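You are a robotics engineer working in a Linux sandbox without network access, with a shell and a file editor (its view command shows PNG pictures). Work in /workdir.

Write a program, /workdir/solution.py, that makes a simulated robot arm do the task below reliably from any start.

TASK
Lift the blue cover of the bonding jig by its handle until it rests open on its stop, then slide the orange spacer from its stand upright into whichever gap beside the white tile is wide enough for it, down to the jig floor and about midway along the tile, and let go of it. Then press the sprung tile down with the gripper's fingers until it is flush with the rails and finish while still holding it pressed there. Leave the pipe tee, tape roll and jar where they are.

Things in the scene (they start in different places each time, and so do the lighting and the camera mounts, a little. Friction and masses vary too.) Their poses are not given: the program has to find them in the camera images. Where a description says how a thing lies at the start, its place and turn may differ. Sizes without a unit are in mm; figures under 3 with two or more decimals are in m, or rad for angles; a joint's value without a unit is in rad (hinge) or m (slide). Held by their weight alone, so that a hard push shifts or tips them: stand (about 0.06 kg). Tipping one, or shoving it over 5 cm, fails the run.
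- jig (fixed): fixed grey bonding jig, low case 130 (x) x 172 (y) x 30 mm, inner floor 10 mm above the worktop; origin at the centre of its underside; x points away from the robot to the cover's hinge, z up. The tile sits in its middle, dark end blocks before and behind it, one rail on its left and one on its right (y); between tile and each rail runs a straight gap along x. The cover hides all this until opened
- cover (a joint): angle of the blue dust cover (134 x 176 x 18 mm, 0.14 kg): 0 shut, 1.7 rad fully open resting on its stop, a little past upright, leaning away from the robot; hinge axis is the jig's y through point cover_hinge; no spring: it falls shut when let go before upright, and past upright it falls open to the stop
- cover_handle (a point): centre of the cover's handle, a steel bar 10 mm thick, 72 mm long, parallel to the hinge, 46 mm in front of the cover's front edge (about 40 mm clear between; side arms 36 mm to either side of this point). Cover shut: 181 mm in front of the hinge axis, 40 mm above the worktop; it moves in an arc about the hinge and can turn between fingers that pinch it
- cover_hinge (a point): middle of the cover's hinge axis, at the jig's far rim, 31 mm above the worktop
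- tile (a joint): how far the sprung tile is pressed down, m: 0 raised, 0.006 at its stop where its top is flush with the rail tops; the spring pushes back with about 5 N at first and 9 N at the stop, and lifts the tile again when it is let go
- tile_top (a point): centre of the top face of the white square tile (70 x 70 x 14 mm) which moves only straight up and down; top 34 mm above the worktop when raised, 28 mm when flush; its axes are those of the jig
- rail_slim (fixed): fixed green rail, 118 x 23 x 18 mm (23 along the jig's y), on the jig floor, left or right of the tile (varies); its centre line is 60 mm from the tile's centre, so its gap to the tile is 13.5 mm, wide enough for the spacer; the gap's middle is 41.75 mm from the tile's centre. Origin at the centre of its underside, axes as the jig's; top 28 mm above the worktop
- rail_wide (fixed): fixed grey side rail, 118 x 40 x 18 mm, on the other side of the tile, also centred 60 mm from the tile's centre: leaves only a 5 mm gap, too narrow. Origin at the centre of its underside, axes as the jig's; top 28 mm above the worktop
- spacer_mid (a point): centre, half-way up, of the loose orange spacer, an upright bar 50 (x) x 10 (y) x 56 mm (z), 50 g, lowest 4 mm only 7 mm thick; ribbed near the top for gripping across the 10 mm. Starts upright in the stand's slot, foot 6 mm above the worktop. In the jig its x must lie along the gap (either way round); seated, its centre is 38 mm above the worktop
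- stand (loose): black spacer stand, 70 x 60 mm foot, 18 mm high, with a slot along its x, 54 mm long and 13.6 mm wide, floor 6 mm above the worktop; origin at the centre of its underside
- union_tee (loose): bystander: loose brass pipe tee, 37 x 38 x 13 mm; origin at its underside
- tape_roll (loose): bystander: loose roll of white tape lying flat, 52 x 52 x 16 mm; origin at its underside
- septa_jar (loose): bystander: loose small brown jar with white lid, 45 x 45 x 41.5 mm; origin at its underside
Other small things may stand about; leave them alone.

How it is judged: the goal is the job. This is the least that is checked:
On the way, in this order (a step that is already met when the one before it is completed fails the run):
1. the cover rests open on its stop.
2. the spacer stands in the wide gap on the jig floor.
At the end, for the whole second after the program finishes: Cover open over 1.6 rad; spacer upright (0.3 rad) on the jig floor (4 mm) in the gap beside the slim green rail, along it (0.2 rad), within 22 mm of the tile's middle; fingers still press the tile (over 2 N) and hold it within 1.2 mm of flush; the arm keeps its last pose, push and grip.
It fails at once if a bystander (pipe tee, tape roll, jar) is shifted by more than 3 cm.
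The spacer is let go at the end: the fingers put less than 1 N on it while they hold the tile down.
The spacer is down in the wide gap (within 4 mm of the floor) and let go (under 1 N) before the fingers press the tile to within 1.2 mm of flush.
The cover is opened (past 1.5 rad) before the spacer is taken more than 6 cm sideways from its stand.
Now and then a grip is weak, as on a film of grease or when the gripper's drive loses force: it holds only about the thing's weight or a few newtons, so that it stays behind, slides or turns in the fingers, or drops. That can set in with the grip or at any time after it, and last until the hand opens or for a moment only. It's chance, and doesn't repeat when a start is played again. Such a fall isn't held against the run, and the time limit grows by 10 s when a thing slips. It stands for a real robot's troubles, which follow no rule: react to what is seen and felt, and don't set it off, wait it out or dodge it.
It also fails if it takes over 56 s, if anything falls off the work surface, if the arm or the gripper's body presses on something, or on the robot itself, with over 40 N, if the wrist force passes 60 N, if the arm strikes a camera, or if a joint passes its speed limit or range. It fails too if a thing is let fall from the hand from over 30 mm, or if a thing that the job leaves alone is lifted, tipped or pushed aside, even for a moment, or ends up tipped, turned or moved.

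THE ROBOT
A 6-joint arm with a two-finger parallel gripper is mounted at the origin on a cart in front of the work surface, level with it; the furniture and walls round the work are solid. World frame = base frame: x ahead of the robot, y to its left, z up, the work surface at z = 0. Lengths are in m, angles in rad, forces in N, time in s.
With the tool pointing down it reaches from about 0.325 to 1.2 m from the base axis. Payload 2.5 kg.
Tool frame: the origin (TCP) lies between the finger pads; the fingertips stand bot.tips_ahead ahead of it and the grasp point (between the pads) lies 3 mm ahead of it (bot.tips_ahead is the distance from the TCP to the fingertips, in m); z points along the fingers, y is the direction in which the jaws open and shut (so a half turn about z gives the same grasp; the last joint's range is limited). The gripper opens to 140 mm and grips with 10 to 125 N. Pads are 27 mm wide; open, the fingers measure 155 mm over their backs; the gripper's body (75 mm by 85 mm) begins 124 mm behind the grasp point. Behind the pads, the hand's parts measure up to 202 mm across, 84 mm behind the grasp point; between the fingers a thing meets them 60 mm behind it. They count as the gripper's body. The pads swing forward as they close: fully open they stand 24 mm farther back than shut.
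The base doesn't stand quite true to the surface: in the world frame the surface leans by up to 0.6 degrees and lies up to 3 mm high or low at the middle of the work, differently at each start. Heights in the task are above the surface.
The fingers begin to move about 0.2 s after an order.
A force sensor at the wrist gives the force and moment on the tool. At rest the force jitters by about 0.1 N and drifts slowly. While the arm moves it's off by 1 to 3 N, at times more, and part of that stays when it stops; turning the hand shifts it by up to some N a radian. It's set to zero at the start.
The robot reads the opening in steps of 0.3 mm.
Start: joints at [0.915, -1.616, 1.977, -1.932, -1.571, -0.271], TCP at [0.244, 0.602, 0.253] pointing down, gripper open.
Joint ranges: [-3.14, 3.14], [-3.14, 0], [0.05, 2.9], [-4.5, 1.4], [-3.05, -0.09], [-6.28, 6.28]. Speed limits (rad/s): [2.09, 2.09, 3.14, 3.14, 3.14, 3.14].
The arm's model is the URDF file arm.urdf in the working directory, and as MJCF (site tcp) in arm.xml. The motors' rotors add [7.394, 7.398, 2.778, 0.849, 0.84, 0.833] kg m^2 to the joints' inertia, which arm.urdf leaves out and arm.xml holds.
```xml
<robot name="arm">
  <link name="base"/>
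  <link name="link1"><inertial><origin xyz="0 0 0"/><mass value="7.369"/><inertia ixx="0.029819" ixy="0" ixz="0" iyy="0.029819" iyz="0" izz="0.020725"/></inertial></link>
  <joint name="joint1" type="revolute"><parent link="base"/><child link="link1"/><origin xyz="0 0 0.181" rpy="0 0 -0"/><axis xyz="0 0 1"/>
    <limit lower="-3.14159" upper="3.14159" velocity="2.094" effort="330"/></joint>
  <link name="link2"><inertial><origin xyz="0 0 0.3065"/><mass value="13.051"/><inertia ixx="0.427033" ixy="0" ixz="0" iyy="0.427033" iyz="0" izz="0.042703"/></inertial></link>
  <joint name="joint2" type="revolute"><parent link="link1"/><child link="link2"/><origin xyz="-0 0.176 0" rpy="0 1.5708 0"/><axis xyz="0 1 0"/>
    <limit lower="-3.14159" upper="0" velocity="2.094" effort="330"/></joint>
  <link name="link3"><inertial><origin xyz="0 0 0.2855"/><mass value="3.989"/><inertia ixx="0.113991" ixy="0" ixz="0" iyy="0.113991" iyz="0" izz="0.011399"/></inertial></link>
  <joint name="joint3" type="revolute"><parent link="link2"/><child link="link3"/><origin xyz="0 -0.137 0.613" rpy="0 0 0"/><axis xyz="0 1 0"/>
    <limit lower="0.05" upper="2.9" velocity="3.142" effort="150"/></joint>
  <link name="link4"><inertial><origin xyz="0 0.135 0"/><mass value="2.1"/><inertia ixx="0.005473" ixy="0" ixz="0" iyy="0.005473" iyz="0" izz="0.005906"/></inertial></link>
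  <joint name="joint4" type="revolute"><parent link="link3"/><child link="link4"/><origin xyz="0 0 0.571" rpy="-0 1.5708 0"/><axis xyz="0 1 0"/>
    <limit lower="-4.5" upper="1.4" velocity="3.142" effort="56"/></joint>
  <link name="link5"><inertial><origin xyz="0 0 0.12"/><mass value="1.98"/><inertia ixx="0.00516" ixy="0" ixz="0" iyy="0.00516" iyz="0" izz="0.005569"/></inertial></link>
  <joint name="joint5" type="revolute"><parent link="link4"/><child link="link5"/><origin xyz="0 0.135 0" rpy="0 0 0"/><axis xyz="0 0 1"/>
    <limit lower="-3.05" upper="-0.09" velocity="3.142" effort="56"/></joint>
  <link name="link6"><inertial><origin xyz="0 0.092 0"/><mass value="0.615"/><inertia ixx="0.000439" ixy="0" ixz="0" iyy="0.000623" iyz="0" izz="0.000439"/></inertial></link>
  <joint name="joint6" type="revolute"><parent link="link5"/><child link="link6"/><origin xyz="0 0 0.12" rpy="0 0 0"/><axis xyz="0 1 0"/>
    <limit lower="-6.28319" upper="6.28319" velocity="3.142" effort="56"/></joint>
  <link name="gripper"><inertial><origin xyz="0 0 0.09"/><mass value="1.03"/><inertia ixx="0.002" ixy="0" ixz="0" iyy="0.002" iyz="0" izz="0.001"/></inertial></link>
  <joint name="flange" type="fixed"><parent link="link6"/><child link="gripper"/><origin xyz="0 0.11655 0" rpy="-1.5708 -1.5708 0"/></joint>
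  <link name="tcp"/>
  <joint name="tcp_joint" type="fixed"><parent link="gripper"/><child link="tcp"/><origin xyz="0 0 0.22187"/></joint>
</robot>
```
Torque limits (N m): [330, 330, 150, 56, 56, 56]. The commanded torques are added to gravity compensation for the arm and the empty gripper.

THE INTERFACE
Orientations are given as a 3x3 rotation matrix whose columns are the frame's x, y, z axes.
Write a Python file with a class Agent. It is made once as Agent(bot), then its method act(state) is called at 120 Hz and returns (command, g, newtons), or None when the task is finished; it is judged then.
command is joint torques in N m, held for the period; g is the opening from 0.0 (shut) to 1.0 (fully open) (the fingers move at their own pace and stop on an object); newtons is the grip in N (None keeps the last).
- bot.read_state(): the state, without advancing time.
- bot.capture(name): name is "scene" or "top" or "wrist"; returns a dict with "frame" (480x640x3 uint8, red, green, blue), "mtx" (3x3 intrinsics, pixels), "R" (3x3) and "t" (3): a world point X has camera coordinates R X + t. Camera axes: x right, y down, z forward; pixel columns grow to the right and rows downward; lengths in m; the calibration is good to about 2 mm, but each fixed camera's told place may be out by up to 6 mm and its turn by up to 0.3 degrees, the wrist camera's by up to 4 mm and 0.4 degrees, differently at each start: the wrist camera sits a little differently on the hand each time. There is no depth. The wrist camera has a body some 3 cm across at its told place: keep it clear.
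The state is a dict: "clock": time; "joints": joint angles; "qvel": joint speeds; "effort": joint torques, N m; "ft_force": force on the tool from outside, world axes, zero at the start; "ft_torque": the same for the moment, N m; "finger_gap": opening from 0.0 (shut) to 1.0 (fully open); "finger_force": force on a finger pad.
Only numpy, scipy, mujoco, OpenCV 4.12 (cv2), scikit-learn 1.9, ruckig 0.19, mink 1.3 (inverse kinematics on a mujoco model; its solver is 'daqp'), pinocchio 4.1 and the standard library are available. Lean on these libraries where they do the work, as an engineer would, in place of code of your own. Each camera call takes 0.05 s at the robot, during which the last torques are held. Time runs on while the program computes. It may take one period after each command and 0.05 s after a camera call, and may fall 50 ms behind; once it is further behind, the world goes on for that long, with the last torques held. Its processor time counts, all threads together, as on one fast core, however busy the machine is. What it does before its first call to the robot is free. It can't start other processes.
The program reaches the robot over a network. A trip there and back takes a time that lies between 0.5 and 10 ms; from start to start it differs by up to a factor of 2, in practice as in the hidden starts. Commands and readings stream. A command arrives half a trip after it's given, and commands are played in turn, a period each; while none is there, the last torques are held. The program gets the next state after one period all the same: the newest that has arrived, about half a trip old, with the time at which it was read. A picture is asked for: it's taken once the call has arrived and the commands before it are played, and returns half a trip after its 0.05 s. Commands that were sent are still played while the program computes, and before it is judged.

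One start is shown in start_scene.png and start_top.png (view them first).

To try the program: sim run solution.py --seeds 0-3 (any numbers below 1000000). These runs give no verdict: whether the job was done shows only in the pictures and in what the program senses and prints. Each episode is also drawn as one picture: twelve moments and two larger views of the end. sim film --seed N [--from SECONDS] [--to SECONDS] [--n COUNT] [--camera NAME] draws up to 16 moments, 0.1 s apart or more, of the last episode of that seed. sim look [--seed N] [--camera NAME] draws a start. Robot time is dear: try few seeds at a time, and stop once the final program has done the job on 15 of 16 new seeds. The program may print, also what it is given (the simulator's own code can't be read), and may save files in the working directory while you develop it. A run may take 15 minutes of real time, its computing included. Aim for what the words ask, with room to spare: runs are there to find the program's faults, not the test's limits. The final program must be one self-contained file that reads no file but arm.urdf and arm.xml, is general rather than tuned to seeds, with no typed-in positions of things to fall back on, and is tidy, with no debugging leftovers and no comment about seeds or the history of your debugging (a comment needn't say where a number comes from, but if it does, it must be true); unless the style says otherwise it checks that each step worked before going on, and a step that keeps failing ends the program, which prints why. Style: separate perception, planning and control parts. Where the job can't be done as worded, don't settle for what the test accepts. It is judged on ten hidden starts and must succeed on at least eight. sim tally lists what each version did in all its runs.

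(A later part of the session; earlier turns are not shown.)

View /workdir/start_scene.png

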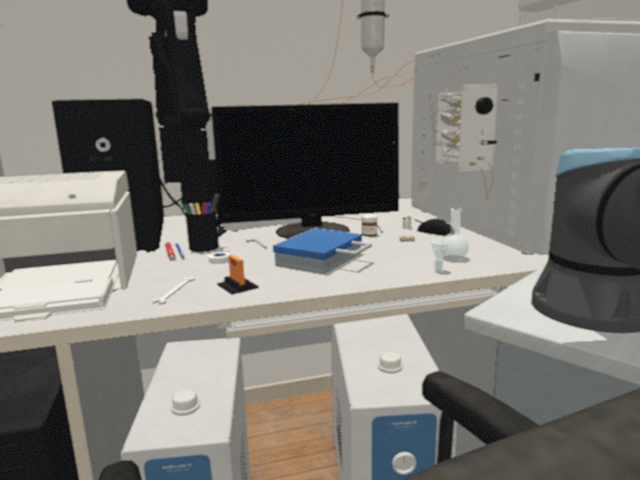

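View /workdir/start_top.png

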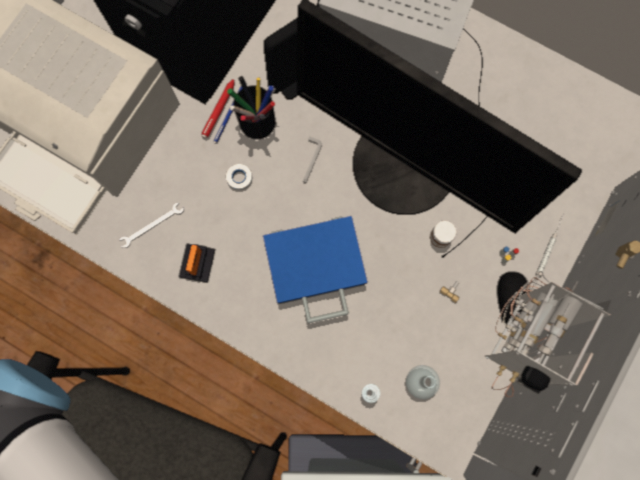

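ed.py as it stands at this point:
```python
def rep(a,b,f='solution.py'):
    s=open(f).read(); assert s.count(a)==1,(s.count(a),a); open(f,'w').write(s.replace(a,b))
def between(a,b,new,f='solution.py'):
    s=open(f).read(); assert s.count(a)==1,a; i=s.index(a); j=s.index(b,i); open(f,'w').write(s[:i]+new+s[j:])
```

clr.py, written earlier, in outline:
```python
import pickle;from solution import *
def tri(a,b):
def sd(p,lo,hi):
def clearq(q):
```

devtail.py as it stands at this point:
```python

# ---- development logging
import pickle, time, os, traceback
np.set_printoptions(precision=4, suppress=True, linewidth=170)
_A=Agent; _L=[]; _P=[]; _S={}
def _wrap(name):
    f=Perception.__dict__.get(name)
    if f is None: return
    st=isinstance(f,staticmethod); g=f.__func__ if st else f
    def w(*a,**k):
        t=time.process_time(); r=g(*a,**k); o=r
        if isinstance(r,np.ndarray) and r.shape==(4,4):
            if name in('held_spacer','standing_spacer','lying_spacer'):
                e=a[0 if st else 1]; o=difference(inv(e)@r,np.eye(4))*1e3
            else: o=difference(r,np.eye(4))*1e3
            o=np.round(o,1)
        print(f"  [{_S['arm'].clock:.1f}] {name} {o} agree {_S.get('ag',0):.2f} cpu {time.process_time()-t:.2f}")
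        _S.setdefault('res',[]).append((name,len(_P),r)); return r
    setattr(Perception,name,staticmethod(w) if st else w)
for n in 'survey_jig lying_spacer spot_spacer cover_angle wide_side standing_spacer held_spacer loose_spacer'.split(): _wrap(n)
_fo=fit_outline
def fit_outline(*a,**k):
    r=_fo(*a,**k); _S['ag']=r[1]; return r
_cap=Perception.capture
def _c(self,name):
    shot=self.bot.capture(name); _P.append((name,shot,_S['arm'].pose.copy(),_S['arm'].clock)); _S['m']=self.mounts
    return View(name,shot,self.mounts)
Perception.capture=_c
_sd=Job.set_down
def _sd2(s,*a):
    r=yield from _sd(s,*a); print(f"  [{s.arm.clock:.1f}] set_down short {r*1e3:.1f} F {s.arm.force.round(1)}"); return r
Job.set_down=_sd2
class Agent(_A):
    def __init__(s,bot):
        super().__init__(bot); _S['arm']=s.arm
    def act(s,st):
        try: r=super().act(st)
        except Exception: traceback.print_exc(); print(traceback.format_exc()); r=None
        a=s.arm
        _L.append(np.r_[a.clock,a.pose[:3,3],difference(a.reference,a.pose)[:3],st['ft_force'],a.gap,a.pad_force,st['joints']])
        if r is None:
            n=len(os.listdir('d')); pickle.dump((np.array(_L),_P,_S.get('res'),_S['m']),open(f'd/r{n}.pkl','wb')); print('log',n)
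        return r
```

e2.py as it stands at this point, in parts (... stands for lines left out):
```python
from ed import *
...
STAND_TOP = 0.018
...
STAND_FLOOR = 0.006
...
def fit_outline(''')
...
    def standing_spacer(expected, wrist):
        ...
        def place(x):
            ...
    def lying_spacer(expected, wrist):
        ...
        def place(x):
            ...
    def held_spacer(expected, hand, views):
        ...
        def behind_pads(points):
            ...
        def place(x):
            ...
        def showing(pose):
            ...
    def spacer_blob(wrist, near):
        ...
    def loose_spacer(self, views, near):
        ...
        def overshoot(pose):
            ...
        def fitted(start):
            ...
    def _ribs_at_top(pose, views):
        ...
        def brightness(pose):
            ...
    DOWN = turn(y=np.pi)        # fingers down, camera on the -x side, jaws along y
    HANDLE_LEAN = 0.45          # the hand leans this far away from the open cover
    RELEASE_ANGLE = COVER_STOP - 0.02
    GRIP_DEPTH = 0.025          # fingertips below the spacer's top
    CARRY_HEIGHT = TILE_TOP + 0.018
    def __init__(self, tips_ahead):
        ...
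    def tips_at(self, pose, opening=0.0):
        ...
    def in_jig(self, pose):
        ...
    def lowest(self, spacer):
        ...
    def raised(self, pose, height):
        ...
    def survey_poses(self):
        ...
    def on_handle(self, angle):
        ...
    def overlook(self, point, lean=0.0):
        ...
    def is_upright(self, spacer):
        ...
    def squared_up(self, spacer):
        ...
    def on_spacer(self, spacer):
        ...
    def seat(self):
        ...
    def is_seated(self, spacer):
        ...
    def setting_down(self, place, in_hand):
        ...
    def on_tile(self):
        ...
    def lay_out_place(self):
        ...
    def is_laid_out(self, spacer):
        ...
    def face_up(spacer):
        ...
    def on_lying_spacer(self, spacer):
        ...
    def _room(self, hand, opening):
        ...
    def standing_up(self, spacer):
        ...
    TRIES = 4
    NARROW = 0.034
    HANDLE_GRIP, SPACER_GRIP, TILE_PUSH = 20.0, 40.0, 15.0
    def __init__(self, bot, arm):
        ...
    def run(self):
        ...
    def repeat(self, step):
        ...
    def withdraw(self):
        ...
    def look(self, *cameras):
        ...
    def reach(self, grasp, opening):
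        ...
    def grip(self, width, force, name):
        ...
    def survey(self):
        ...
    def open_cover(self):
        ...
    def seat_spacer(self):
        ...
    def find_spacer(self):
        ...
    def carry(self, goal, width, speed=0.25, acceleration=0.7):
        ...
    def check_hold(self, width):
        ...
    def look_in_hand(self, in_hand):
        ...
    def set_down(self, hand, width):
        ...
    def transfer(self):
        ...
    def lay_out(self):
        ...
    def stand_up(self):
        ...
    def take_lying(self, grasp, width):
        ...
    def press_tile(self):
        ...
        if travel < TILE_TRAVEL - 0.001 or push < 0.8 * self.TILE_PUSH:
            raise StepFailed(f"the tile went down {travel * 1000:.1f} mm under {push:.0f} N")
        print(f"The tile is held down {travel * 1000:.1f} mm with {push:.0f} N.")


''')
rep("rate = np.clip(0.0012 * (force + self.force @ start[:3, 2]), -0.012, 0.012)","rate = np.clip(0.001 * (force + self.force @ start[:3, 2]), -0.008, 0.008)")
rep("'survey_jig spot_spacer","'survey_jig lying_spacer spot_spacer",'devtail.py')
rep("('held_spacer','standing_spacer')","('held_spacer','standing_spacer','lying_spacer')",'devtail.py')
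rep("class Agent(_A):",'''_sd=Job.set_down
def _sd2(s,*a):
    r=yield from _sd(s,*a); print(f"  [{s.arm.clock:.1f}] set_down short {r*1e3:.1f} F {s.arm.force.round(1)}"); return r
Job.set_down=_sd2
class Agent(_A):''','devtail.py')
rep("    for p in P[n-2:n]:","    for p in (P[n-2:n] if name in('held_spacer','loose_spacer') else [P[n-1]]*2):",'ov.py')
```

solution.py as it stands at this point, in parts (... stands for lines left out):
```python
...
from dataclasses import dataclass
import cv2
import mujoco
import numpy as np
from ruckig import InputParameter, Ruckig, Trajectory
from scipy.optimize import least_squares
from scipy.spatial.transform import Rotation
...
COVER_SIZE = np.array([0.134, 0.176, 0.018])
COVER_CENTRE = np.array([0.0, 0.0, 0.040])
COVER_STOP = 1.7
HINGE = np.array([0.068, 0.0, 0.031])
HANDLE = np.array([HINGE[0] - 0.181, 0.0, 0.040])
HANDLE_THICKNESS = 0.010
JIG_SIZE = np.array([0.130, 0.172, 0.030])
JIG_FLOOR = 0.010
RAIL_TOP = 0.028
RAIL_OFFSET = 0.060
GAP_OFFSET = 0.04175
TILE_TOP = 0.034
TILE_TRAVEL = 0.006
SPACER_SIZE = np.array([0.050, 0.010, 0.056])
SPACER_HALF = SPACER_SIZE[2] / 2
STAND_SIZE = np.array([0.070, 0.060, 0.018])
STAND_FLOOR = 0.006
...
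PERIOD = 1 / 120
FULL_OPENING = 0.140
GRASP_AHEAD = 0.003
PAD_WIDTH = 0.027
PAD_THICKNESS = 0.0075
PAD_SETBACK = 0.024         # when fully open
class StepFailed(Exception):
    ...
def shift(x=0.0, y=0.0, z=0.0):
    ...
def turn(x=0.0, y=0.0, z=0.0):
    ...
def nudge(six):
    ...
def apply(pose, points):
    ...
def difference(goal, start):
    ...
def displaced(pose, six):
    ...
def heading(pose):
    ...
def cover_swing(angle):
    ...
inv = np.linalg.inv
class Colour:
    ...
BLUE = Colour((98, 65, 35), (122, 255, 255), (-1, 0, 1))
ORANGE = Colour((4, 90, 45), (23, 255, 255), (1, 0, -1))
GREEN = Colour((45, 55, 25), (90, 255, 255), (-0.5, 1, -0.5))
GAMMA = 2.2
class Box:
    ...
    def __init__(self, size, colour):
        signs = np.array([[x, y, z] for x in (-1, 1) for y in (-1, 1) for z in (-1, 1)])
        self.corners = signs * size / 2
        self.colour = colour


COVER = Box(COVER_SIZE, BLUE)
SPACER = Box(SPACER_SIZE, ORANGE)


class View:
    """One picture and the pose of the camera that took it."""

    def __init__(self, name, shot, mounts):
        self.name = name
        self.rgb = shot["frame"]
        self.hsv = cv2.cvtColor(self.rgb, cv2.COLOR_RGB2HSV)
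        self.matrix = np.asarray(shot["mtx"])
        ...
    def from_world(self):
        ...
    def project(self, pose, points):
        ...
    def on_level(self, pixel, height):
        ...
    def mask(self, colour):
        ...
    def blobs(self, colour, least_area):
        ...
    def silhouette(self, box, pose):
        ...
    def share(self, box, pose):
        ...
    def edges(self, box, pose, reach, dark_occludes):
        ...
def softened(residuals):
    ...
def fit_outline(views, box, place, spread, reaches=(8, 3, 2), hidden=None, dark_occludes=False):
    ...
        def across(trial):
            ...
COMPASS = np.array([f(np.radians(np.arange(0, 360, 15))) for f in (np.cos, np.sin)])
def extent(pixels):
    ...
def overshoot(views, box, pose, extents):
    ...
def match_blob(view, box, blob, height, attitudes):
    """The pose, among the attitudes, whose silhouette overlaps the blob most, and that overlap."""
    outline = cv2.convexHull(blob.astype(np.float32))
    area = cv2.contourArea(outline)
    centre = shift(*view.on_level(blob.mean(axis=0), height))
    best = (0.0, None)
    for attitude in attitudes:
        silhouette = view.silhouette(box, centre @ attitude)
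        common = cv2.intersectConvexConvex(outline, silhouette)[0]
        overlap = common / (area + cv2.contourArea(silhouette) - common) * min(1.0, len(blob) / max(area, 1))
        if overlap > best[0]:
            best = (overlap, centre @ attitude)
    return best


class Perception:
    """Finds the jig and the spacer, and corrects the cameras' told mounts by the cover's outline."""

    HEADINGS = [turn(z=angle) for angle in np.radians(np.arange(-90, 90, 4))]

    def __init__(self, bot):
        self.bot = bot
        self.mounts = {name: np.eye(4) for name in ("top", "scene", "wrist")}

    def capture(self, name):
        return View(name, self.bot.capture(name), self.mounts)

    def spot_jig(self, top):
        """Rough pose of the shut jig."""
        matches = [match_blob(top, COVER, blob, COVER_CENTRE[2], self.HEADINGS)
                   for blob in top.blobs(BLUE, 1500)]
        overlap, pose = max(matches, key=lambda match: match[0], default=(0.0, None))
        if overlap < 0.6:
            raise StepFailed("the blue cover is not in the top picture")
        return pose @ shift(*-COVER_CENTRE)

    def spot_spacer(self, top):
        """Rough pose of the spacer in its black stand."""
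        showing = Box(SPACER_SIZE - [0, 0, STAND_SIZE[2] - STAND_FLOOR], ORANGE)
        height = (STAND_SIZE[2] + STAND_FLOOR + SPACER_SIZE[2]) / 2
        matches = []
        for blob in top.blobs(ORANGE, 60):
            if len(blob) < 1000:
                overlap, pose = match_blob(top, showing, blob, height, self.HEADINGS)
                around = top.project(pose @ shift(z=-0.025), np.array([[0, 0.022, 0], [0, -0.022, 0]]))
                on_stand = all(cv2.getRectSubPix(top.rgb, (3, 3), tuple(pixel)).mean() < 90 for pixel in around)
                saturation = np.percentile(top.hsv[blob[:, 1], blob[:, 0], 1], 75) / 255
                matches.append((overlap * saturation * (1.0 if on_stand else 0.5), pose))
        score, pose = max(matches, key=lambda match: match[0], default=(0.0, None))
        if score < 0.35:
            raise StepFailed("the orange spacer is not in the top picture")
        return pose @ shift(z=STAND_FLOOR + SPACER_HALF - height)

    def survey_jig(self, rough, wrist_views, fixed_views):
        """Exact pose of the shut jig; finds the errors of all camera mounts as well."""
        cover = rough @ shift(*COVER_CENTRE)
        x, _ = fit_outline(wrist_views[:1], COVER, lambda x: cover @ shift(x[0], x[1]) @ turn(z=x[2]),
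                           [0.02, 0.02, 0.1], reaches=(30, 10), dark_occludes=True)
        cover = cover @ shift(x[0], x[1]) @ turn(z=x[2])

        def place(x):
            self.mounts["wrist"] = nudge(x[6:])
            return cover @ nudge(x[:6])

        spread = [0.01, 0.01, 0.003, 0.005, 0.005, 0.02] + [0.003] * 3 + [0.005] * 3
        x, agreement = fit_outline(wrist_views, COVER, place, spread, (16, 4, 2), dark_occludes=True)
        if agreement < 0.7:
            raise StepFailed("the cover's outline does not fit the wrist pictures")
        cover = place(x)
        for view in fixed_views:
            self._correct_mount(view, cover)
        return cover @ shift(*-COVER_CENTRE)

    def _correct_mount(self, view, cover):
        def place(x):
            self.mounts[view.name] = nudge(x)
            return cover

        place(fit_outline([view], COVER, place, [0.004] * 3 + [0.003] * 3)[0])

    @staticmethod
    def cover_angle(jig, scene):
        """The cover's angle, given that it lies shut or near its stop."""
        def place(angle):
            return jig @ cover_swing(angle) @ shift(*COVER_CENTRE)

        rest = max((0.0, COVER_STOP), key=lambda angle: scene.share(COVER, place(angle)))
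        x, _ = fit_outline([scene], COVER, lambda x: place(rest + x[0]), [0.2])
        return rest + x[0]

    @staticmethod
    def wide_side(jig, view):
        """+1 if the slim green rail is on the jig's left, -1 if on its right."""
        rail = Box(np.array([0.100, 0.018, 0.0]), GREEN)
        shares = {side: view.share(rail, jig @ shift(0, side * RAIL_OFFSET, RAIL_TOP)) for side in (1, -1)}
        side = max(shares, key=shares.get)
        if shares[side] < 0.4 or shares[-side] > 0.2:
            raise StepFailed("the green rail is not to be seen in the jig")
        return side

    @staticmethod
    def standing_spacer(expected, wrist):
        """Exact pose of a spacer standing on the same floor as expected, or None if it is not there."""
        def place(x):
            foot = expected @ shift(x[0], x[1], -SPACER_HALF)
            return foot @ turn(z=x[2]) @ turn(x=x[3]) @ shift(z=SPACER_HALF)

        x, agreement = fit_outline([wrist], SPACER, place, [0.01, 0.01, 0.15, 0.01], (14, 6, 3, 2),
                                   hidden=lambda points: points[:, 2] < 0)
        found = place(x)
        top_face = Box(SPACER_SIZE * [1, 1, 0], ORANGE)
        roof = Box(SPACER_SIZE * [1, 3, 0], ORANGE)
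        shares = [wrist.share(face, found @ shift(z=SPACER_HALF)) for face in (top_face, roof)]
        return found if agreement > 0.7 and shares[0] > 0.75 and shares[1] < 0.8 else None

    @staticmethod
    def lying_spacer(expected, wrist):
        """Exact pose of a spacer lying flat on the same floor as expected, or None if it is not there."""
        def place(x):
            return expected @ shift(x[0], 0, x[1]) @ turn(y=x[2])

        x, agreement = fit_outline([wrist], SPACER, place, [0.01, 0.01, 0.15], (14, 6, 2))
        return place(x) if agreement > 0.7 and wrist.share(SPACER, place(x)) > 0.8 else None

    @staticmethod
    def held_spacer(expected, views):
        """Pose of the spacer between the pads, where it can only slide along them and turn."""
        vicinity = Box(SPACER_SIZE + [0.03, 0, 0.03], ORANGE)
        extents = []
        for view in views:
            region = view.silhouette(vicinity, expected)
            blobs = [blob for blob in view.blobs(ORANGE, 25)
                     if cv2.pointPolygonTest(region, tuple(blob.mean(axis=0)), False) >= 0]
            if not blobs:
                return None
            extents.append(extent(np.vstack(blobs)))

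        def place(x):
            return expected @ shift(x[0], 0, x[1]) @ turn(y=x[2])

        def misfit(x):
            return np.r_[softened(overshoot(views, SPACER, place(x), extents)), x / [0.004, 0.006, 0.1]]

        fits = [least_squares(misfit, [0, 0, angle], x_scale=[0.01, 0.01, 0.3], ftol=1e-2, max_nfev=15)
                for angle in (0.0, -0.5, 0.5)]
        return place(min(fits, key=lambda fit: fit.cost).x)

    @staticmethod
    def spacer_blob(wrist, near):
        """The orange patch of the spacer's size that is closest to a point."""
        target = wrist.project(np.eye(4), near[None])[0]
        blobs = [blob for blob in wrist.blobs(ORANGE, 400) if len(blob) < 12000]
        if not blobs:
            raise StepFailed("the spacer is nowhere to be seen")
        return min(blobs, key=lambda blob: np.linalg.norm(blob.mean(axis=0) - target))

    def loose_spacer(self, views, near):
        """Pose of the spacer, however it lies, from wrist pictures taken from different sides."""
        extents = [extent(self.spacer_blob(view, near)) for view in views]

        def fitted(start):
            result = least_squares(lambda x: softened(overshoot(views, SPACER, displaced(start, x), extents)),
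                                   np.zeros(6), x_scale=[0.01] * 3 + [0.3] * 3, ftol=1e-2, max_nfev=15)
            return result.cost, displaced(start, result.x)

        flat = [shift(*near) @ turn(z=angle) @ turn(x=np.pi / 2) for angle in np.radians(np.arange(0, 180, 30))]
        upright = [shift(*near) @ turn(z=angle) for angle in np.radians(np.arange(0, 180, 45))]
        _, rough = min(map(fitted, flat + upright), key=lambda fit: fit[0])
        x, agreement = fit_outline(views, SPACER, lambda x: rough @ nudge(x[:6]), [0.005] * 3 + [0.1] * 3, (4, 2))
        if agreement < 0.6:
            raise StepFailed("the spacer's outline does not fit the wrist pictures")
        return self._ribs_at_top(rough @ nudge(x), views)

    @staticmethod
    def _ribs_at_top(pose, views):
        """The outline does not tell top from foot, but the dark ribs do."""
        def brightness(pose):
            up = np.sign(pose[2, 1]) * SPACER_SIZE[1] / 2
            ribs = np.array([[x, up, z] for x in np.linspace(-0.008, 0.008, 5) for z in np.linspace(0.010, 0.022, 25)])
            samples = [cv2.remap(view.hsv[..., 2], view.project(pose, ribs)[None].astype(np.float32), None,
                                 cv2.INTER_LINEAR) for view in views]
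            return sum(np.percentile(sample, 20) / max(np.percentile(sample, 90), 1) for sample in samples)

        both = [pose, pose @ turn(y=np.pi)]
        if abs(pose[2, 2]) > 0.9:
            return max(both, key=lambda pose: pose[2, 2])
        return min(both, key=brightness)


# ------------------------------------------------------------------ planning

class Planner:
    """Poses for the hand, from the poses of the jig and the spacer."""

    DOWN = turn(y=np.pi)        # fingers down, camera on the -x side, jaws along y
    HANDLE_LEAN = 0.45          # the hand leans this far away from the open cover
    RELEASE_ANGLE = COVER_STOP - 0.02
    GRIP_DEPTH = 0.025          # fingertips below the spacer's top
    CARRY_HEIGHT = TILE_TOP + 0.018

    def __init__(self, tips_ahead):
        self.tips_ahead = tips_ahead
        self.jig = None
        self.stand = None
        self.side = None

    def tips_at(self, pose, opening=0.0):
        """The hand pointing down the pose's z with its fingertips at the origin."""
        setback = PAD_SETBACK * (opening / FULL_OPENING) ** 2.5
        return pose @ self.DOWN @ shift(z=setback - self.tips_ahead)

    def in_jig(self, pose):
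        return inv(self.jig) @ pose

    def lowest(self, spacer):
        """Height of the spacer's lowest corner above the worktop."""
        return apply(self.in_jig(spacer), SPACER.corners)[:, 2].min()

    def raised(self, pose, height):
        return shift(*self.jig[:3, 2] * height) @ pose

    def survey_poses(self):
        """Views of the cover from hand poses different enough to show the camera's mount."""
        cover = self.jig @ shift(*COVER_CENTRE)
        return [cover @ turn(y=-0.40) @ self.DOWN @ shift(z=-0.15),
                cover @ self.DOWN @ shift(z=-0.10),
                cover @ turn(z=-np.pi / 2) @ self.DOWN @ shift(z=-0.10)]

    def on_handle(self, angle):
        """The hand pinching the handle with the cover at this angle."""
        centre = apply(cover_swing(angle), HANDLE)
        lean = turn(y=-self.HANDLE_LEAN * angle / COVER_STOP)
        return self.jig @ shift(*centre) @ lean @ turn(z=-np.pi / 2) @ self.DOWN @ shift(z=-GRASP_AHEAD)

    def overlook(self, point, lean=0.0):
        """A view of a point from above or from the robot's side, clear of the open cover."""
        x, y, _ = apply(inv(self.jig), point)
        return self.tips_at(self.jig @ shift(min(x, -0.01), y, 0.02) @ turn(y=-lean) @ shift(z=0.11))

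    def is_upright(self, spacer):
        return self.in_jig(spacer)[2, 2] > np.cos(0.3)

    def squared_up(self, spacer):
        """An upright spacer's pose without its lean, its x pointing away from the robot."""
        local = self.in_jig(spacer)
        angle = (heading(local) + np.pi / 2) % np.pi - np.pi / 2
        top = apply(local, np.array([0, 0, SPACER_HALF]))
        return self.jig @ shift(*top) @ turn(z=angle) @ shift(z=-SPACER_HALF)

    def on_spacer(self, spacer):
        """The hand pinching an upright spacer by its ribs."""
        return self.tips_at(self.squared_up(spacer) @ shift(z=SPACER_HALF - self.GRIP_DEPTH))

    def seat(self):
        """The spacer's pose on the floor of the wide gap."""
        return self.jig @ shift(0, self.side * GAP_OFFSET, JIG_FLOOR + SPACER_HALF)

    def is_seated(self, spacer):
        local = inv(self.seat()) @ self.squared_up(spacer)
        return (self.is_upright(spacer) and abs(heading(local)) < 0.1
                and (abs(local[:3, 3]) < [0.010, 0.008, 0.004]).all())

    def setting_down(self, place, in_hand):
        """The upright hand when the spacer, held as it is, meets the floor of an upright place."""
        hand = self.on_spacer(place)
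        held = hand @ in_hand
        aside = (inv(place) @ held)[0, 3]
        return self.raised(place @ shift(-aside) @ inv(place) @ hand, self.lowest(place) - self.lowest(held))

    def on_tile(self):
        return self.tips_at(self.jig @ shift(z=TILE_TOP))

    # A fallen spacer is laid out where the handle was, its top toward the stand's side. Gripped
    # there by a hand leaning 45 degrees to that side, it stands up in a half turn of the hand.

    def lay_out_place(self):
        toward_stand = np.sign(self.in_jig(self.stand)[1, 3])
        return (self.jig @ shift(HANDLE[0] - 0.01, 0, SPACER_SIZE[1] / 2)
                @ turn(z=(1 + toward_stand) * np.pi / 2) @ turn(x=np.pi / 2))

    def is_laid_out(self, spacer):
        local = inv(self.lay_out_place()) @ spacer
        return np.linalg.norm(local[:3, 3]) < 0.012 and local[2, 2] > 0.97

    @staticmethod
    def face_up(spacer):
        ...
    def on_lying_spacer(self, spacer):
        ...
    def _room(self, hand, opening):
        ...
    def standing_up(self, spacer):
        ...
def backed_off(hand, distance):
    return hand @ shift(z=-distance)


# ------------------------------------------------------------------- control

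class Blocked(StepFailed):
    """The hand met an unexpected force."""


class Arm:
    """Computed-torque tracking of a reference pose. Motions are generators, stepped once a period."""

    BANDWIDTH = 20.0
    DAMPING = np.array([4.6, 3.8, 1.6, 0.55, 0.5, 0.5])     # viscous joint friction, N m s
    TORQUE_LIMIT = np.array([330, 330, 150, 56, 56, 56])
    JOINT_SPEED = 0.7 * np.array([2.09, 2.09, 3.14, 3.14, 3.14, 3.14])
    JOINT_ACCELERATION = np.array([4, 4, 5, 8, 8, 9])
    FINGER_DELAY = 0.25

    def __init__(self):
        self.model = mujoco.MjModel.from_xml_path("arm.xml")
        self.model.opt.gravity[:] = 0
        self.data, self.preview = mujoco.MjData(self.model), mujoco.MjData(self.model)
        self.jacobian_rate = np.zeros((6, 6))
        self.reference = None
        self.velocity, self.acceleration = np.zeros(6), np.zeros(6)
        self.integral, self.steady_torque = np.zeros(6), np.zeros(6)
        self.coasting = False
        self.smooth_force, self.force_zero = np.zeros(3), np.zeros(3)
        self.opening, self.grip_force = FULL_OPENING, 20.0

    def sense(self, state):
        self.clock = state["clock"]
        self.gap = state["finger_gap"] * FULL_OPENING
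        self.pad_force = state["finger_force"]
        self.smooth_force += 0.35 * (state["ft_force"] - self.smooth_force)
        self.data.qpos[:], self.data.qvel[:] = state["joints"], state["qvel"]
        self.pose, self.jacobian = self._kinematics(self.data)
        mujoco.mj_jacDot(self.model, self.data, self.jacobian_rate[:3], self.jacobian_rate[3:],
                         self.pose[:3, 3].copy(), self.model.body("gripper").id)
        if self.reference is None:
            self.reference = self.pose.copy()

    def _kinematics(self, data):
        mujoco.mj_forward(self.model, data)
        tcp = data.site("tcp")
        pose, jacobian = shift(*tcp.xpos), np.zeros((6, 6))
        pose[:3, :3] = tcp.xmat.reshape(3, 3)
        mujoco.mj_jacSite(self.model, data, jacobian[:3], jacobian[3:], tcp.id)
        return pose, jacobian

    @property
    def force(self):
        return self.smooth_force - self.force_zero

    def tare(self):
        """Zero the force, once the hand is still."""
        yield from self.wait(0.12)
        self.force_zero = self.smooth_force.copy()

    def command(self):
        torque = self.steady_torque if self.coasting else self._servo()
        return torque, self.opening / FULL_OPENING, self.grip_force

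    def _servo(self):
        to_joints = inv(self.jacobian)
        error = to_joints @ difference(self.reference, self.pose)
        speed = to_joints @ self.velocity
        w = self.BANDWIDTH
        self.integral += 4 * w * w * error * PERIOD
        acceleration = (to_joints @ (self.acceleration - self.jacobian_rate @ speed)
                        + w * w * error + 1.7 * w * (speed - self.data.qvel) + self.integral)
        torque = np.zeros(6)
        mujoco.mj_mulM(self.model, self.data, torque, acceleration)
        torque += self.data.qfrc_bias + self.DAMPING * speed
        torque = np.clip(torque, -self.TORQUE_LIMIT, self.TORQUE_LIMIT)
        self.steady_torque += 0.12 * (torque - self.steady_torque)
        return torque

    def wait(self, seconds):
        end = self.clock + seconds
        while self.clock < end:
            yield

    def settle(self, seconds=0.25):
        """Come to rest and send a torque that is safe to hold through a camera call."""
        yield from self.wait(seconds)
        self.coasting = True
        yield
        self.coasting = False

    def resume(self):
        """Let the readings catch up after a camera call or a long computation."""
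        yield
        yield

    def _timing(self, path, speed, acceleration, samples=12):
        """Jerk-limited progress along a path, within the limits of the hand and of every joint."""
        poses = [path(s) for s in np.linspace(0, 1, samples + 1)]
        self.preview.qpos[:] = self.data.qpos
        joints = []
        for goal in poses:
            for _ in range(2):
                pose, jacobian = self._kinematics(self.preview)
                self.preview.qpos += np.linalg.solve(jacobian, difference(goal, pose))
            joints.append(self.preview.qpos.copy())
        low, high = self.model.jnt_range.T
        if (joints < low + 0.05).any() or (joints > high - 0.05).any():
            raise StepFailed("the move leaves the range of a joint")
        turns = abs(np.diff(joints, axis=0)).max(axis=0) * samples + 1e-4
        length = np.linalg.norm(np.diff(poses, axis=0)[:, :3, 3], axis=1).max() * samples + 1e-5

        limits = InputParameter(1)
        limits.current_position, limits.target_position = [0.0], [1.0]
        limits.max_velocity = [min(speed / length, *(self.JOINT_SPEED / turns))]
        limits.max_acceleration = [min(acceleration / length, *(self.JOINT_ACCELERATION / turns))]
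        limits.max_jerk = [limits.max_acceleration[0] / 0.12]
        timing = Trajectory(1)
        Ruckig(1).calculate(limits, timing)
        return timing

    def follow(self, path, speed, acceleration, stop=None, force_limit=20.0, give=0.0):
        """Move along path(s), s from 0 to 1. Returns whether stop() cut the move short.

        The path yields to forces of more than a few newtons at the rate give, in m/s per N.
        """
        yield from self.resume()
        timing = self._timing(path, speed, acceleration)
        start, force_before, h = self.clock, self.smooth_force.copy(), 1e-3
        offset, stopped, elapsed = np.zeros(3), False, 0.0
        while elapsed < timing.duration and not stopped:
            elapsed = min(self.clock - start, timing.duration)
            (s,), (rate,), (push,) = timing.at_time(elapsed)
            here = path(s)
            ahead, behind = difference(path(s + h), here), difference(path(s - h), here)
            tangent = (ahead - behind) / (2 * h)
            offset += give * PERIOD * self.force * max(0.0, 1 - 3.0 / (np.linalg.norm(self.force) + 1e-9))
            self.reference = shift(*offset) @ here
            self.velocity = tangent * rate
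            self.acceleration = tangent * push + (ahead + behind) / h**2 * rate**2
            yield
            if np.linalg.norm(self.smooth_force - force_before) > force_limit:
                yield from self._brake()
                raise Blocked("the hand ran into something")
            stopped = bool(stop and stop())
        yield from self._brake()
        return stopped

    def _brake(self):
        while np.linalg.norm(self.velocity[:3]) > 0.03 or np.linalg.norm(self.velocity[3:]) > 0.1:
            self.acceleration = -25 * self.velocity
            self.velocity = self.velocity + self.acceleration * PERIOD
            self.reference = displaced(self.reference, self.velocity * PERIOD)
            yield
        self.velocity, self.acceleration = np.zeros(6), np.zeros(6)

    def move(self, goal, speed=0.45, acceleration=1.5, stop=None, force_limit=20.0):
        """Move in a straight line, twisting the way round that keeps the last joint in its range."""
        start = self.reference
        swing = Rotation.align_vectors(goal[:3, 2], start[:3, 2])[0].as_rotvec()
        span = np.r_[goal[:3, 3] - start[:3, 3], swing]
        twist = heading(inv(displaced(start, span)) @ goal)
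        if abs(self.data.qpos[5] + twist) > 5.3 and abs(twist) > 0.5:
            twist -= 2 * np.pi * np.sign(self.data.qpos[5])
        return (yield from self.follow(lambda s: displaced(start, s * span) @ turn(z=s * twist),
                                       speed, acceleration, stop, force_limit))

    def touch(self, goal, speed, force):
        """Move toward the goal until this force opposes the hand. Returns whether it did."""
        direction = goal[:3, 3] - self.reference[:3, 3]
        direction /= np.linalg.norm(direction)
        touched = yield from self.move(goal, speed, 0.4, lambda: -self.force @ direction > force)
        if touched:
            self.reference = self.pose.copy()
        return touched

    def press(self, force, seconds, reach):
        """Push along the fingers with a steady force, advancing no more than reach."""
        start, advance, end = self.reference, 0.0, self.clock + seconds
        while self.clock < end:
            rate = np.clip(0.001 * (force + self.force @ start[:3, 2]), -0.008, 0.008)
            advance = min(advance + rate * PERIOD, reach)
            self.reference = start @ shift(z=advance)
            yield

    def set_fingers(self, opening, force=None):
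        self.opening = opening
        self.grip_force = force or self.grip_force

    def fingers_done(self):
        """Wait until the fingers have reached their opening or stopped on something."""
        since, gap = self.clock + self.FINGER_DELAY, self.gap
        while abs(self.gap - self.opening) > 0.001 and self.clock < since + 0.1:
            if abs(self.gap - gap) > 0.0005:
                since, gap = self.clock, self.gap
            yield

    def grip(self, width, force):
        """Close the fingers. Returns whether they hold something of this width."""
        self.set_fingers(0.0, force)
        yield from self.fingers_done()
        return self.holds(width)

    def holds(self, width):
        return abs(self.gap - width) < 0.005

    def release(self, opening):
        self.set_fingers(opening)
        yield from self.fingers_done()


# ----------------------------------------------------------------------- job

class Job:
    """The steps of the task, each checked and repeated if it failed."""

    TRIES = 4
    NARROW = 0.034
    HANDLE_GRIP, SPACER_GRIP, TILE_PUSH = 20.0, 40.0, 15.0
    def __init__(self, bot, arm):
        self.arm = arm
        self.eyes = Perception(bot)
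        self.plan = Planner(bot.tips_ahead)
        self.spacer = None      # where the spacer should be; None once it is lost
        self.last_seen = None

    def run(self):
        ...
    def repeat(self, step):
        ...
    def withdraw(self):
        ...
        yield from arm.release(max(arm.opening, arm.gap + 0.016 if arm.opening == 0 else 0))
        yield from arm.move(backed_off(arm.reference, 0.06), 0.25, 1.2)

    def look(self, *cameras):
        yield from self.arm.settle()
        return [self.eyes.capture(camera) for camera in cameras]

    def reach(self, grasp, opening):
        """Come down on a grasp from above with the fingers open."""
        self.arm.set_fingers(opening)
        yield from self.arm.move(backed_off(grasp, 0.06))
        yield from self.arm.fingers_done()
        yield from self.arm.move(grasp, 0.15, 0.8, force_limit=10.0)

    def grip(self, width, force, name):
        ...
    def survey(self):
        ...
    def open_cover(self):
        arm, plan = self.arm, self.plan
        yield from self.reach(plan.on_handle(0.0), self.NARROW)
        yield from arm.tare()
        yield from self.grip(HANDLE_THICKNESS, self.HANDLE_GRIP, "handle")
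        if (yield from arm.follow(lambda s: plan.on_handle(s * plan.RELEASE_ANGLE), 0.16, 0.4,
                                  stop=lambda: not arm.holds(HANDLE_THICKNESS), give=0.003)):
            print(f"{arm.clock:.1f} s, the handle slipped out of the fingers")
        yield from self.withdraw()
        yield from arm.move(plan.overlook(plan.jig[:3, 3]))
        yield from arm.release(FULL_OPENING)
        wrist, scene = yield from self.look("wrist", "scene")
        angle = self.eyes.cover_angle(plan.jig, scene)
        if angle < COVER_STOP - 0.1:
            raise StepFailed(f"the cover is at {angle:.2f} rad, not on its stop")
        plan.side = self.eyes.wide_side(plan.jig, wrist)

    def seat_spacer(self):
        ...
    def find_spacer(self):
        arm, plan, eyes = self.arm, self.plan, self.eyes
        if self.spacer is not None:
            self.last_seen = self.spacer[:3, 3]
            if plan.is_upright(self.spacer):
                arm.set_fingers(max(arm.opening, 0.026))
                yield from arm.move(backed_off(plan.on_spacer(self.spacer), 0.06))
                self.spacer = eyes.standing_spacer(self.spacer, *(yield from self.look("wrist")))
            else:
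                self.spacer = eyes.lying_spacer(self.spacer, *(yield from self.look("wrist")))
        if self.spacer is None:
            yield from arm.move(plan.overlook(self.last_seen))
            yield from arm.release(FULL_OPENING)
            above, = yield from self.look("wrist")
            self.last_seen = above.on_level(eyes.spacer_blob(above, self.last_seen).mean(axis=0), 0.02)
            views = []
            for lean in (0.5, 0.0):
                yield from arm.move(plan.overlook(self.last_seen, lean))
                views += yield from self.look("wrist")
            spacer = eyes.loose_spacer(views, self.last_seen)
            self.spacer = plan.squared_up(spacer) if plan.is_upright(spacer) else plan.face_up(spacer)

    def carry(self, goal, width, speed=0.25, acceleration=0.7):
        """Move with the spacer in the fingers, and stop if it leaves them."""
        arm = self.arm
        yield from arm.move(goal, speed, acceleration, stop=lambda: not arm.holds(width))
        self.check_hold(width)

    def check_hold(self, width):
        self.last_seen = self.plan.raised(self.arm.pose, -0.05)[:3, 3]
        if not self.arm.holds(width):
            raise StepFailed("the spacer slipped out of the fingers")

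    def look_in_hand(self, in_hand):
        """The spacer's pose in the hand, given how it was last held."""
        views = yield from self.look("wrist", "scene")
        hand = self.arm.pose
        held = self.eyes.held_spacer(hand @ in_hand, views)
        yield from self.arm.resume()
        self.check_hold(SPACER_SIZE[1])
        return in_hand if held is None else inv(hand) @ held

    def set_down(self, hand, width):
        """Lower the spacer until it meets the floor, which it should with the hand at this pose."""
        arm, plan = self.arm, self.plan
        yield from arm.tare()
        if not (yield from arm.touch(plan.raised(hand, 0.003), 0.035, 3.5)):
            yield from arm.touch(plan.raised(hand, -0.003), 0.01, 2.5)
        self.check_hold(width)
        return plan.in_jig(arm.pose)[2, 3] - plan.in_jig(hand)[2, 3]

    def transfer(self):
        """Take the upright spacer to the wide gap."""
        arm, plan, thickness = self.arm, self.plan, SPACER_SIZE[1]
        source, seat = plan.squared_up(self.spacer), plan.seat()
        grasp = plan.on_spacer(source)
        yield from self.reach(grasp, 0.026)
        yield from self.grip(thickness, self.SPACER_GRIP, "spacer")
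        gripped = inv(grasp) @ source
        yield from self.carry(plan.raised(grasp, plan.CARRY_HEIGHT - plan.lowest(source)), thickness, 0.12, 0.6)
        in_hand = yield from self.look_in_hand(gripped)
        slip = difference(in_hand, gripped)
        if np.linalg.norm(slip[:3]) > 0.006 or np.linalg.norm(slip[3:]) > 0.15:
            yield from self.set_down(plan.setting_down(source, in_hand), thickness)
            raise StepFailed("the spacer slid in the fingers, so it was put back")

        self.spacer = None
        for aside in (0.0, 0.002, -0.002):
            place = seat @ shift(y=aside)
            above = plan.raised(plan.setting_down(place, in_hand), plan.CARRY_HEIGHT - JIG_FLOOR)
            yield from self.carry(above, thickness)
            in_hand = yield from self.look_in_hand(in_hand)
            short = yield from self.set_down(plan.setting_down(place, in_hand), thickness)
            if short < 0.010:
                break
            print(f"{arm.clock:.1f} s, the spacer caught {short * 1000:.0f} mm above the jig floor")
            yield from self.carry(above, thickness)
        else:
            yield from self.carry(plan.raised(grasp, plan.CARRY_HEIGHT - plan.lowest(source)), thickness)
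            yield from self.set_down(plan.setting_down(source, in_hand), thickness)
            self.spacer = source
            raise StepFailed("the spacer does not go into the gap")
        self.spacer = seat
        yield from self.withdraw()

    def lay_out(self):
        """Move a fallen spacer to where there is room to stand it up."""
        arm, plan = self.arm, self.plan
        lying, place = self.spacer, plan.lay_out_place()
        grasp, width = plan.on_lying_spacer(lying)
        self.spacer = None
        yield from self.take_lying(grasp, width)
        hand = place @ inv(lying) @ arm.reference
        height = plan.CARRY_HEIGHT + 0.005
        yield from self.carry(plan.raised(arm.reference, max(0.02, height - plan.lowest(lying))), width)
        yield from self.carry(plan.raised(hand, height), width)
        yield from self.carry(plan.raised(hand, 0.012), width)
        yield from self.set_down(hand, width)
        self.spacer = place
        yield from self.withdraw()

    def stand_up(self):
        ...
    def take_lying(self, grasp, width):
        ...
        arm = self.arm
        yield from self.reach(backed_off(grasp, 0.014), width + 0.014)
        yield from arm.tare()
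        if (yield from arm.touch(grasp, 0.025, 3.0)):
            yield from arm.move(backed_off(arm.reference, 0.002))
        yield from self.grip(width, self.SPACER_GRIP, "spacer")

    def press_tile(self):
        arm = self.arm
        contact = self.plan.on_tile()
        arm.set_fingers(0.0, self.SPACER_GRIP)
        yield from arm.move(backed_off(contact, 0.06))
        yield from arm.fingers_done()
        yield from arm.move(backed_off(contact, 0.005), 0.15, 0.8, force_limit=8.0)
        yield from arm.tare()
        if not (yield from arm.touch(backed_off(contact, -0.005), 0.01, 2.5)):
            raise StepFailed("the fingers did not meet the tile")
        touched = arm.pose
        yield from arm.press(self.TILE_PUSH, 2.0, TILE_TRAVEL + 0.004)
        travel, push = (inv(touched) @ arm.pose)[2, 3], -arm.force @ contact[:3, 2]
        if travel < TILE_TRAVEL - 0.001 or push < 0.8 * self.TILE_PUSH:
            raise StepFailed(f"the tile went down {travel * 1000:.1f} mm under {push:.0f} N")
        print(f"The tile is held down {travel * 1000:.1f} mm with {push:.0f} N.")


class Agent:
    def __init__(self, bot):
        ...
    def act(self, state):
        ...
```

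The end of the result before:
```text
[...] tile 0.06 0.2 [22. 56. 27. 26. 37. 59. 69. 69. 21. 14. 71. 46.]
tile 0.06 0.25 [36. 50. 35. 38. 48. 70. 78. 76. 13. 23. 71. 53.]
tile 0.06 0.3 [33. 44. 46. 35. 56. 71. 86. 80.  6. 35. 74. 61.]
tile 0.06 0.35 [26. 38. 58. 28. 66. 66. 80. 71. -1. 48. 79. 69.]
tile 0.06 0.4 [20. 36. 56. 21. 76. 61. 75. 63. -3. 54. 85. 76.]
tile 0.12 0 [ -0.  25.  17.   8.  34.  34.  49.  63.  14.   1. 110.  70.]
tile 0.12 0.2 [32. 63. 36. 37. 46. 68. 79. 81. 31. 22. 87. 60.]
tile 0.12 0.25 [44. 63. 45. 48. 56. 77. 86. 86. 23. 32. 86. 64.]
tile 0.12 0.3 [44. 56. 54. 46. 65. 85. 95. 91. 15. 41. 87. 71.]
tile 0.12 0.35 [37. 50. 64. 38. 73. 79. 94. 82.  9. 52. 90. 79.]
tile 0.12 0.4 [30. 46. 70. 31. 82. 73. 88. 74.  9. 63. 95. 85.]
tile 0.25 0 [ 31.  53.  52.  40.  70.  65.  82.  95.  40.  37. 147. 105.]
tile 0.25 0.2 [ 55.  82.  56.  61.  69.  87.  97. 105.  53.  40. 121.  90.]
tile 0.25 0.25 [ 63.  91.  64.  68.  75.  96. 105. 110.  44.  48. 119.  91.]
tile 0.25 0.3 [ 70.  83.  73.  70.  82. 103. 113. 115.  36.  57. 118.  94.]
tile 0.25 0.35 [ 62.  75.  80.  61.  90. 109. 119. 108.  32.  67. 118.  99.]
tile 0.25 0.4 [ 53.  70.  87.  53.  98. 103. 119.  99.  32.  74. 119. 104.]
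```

```bash
cd /workdir; cat > e4.py <<'E'
from ed import *
rep('''SPACER = Box(SPACER_SIZE, ORANGE)
''','''SPACER = Box(SPACER_SIZE, ORANGE)
SPACER_WITH_FOOT = Box(SPACER_SIZE - [0, 0.003, 0], ORANGE)
SPACER_WITH_FOOT.corners = np.vstack([SPACER_WITH_FOOT.corners,
                                      Box(SPACER_SIZE - [0, 0, 0.004], ORANGE).corners + [0, 0, 0.002]])
''')
rep("overshoot(views, SPACER, place(x), extents))","overshoot(views, SPACER_WITH_FOOT, place(x), extents))")
between('    """Poses for the hand, from','    def __init__(self, tips_ahead)','''    """Poses for the hand, from the poses of the jig and the spacer.

    The wrist and forearm stick out to the hand's right. The hand works leaning back or to the left,
    which keeps them away from the furniture on that side and the hand away from the open cover.
    """

    DOWN = turn(y=np.pi)        # fingers down, camera on the -x side, jaws along y
    LEAN = 0.27
    GAP_LEAN = 0.06             # as much as leaves the spacer a millimetre on both sides in the gap
    RELEASE_ANGLE = COVER_STOP - 0.02
    GRIP_DEPTH = 0.027          # lowest edge of the fingertips below the spacer's top
    CARRY_HEIGHT = TILE_TOP + 0.018

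''')
rep('''    def in_jig(self''','''    def tip_edge_at(self, pose):
        """The hand leaning back with the lowest edge of its fingertips at the origin."""
        return self.tips_at(pose @ turn(y=-self.LEAN) @ shift(PAD_WIDTH / 2))

    def in_jig(self''')
rep("[cover @ turn(y=-0.40) @ self.DOWN","[cover @ turn(x=-0.40) @ self.DOWN")
rep("cover @ self.DOWN @ shift(z=-0.10),","cover @ turn(y=-0.15) @ self.DOWN @ shift(z=-0.10),")
rep("lean = turn(y=-self.HANDLE_LEAN * angle / COVER_STOP)","lean = turn(y=-0.4 * angle / COVER_STOP) @ turn(x=-self.LEAN)")
rep("from above or from the robot's side, clear","from above or leaning back and left, clear")
rep("@ turn(y=-lean) @ shift(z=0.11))",'''@ turn(-lean, -lean) @ shift(z=0.11))

    def route(self, start, goal):
        """Poses that lead to the goal, going round the open cover where a straight line might graze it."""
        inner, outer = sorted((self.in_jig(start), self.in_jig(goal)), key=lambda pose: abs(pose[1, 3]))
        if outer[0, 3] < 0.01 or abs(outer[1, 3]) < 0.1 or abs(inner[1, 3]) > 0.14:
            return [goal]
        return [self.jig @ shift(-outer[0, 3]) @ outer, goal]''')
rep("self.tips_at(self.squared_up(spacer) @ shift(z=SPACER_HALF - self.GRIP_DEPTH))","self.tip_edge_at(self.squared_up(spacer) @ shift(-0.009, 0, SPACER_HALF - self.GRIP_DEPTH))")
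rep('''    def is_seated(self''','''    def entering(self):
        """The spacer's pose, still in the hand, on the floor of the wide gap."""
        middle = (TILE_TOP - JIG_FLOOR + 0.004) / 2 - SPACER_HALF
        lean = self.GAP_LEAN if self.side < 0 else 0.0
        return self.seat() @ shift(z=middle) @ turn(x=-lean) @ shift(z=-middle)

    def is_seated(self''')
between("    def setting_down","    # A fallen spacer",'''    def setting_down(self, place, in_hand):
        """The hand when the spacer, held as it is, meets the floor of an upright place."""
        turned = difference(inv(self.squared_up(place)) @ self.on_spacer(place) @ in_hand, np.eye(4))[4]
        held = place @ turn(y=turned - np.clip(turned, -0.2, 0.2))
        return self.raised(held, self.lowest(place) - self.lowest(held)) @ inv(in_hand)

    def on_tile(self):
        return self.tip_edge_at(self.jig @ shift(z=TILE_TOP))

''')
between("        toward_stand = np.sign","    def is_laid_out",'''        stand = self.in_jig(self.stand)[1, 3]
        aside = np.clip(stand - np.sign(stand) * 0.19, -0.06, 0.06)
        return (self.jig @ shift(HANDLE[0] - 0.01, aside, SPACER_SIZE[1] / 2)
                @ turn(z=np.pi if stand > 0 else 0.0) @ turn(x=np.pi / 2))

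''')
rep("is laid out where the handle was,","is laid out in front of the jig,")
between("    def press(self","    def set_fingers",'''    def press(self, direction, force, seconds, reach):
        """Push in a direction with a steady force, advancing no more than reach."""
        start, advance, end = self.reference, 0.0, self.clock + seconds
        while self.clock < end:
            rate = np.clip(0.001 * (force + self.force @ direction), -0.008, 0.008)
            advance = min(advance + rate * PERIOD, reach)
            self.reference = shift(*advance * direction) @ start
            yield

''')
rep('''    def release(self''','''    @property
    def grip_is_weak(self):
        return self.pad_force < 0.5 * self.grip_force

    def release(self''')
rep('''    def reach(self, grasp''','''    def travel(self, goal):
        for pose in self.plan.route(self.arm.reference, goal):
            yield from self.arm.move(pose)

    def reach(self, grasp''')
rep("give=0.003)","force_limit=30.0, give=0.003)")
rep('''                arm.set_fingers(max(arm.opening, 0.026))
                yield from arm.move(''','''                arm.set_fingers(self.NARROW)
                yield from self.travel(''')
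rep('''            yield from arm.move(plan.overlook(self.last_seen))''','''            yield from self.travel(plan.overlook(self.last_seen))''')
rep("for lean in (0.5, 0.0)","for lean in (0.32, 0.0)")
rep("    NARROW = 0.034","    NARROW = 0.030")
rep("self.reach(grasp, 0.026)","self.reach(grasp, self.NARROW)")
between("    def carry(self","    def check_hold",'''    def carry(self, goal, width):
        """Move with the spacer in the fingers, and stop if it leaves them."""
        arm = self.arm
        for pose in self.plan.route(arm.reference, goal):
            yield from arm.move(pose, 0.25, 0.7, stop=lambda: not arm.holds(width))
            self.check_hold(width)

''')
rep('''        """The spacer's pose in the hand, given how it was last held."""''','''        """The spacer's pose in the hand, given how it was last held, and whether it has slid since."""''')
rep('''        return in_hand if held is None else inv(hand) @ held
''','''        if held is not None:
            slide = difference(held, hand @ in_hand)
            if np.linalg.norm(slide[:3]) > 0.005 or np.linalg.norm(slide[3:]) > 0.14:
                return inv(hand) @ held, True
        return in_hand, False
''')
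between("    def transfer(self","    def lay_out(self",'''    def transfer(self):
        """Take the upright spacer to the wide gap."""
        arm, plan, thickness = self.arm, self.plan, SPACER_SIZE[1]
        source = plan.squared_up(self.spacer)
        grasp = plan.on_spacer(source)
        lifted = plan.raised(grasp, plan.CARRY_HEIGHT - plan.lowest(source))
        yield from self.reach(grasp, self.NARROW)
        yield from self.grip(thickness, self.SPACER_GRIP, "spacer")
        yield from arm.move(lifted, 0.12, 0.6, stop=lambda: arm.grip_is_weak)
        self.check_hold(thickness)
        in_hand, slid = yield from self.look_in_hand(inv(grasp) @ source)
        if arm.grip_is_weak or (slid and self.slides < 2):
            self.slides += slid
            yield from self.put_back(source, in_hand, "the grip on the spacer is weak")

        self.spacer = None
        for aside in (0.0, 0.002, -0.002):
            place = plan.entering() @ shift(y=aside)
            yield from self.carry(plan.raised(plan.setting_down(place, in_hand), plan.CARRY_HEIGHT - JIG_FLOOR), thickness)
            above = arm.reference
            in_hand, _ = yield from self.look_in_hand(in_hand)
            short = yield from self.set_down(plan.setting_down(place, in_hand), thickness)
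            if short < 0.010:
                self.spacer = plan.seat()
                return (yield from self.withdraw())
            print(f"{arm.clock:.1f} s, the spacer caught {short * 1000:.0f} mm above the jig floor")
            yield from self.carry(above, thickness)
        yield from self.carry(lifted, thickness)
        yield from self.put_back(source, in_hand, "the spacer does not go into the gap")

    def put_back(self, source, in_hand, reason):
        """Set the spacer down where it was picked up, and fail the step."""
        self.spacer = source
        yield from self.set_down(self.plan.setting_down(source, in_hand), SPACER_SIZE[1])
        raise StepFailed(f"{reason}, so it was put back")

''')
rep('''        yield from arm.tare()
        if not (yield from arm.touch(plan.raised(hand, 0.003), 0.035, 3.5)):
            yield from arm.touch(plan.raised(hand, -0.003), 0.01, 2.5)
        self.check_hold(width)
        return plan.in_jig(arm.pose)[2, 3] - plan.in_jig(hand)[2, 3]
''','''
        def height():
            return plan.in_jig(arm.reference)[2, 3] - plan.in_jig(hand)[2, 3]

        yield from arm.move(plan.raised(hand, max(height(), 0.004)), 0.1, 0.6)
        yield from arm.tare()
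        if not (yield from arm.touch(plan.raised(hand, 0.003), 0.035, 3.5)):
            yield from arm.touch(plan.raised(hand, -0.003), 0.01, 2.5)
        self.check_hold(width)
        return height()
''')
rep('''        """Lower the spacer until it meets the floor, which it should with the hand at this pose."""''','''        """Lower the spacer until it meets something. Returns how far short of this pose the hand stopped."""''')
rep("        self.last_seen = None\n","        self.last_seen = None\n        self.slides = 0\n")
between("    def press_tile","        if travel <",'''    def press_tile(self):
        arm, plan = self.arm, self.plan
        contact, down = plan.on_tile(), -plan.jig[:3, 2]
        arm.set_fingers(0.0, self.SPACER_GRIP)
        yield from arm.move(plan.raised(contact, 0.06))
        yield from arm.fingers_done()
        yield from arm.move(plan.raised(contact, 0.005), 0.15, 0.8, force_limit=8.0)
        yield from arm.tare()
        if not (yield from arm.touch(plan.raised(contact, -0.005), 0.01, 2.5)):
            raise StepFailed("the fingers did not meet the tile")
        touched = arm.pose[:3, 3]
        yield from arm.press(down, self.TILE_PUSH, 2.0, TILE_TRAVEL + 0.004)
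        travel, push = (arm.pose[:3, 3] - touched) @ down, -arm.force @ down
''')
rep('''        start = self.reference
        swing''','''        start = self.reference
        if np.allclose(start, goal, atol=2e-4):
            return False
        swing''')
rep("        if r is None:\n","        if r is None:\n            _S['res'].append(('plan',0,s.steps_job.plan if hasattr(s,'steps_job') else None))\n",'devtail.py')
E
python e4.py; sed -i "/_S\['res'\].append(('plan'/d" devtail.py
cat > an.py <<'E'
from clr import *
for j in J:
    P=Planner(.022); P.jig=j; P.side=-1; P.stand=j@shift(0,.29)
    g=P.on_spacer(P.seat()); ih=inv(g)@P.seat()
    print(np.round([min(min(clear(P.on_handle(t))) for t in np.linspace(0,1.7,9)),*[min(clear(t)) for t in P.survey_poses()],min(clear(P.overlook(j[:3,3]))),min(clear(P.overlook(j[:3,3],.32))),min(clear(P.setting_down(P.entering(),ih))),min(clear(P.on_tile())),min(clear(P.on_lying_spacer(P.lay_out_place())[0])),min(clear(P.on_spacer(P.standing_up(P.lay_out_place())[2])))]))
g,h,s=P.standing_up(P.lay_out_place())
for k in (P.lay_out_place(),g,h,s,P.on_tile()): print(P.in_jig(k)[:3])
E
python an.py
```

```text
[ 64. 134.  38.  53.  62.  85.  15.  23.  48.  59.]
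[ 79. 154.  47.  64.  69. 106.  26.  40.  62.  94.]
[ 80. 167.  56.  57.  68. 127.  22.  22.  77.  69.]
[ 64. 139.  43.  55.  68.  84.  20.  25.  49.  59.]
[ 92. 187.  60.  63.  73. 136.  32.  34.  86.  83.]
[ 96. 177.  70.  66.  80. 144.  49.  59.  91.  93.]
[109. 194.  85.  73.  85. 161.  63.  66. 106. 100.]
[109. 194.  87.  81.  90. 132.  57.  62.  92.  91.]
[ 37. 126.  13.  44.  39.  72.  -9.   5.  23.  52.]
[ 68. 159.  50.  53.  64. 111.  16.  12.  63.  67.]
[123. 255.  82. 113. 117. 167.  45.  56. 105. 119.]
[103. 214.  64.  84.  91. 147.  35.  39.  92.  89.]
[[-1.    -0.     0.    -0.123]
 [ 0.    -0.     1.     0.06 ]
 [ 0.     1.     0.     0.005]]
[[-0.    -1.    -0.    -0.123]
 [-0.707  0.    -0.707  0.071]
 [ 0.707  0.    -0.707  0.025]]
[[-0.     1.    -0.    -0.123]
 [ 0.707  0.    -0.707  0.071]
 [-0.707 -0.    -0.707  0.039]]
[[ 1.     0.     0.    -0.123]
 [-0.     1.    -0.     0.05 ]
 [-0.     0.     1.     0.028]]
[[-0.964  0.     0.267  0.007]
 [ 0.     1.     0.     0.   ]
 [-0.267  0.    -0.964  0.059]]
```

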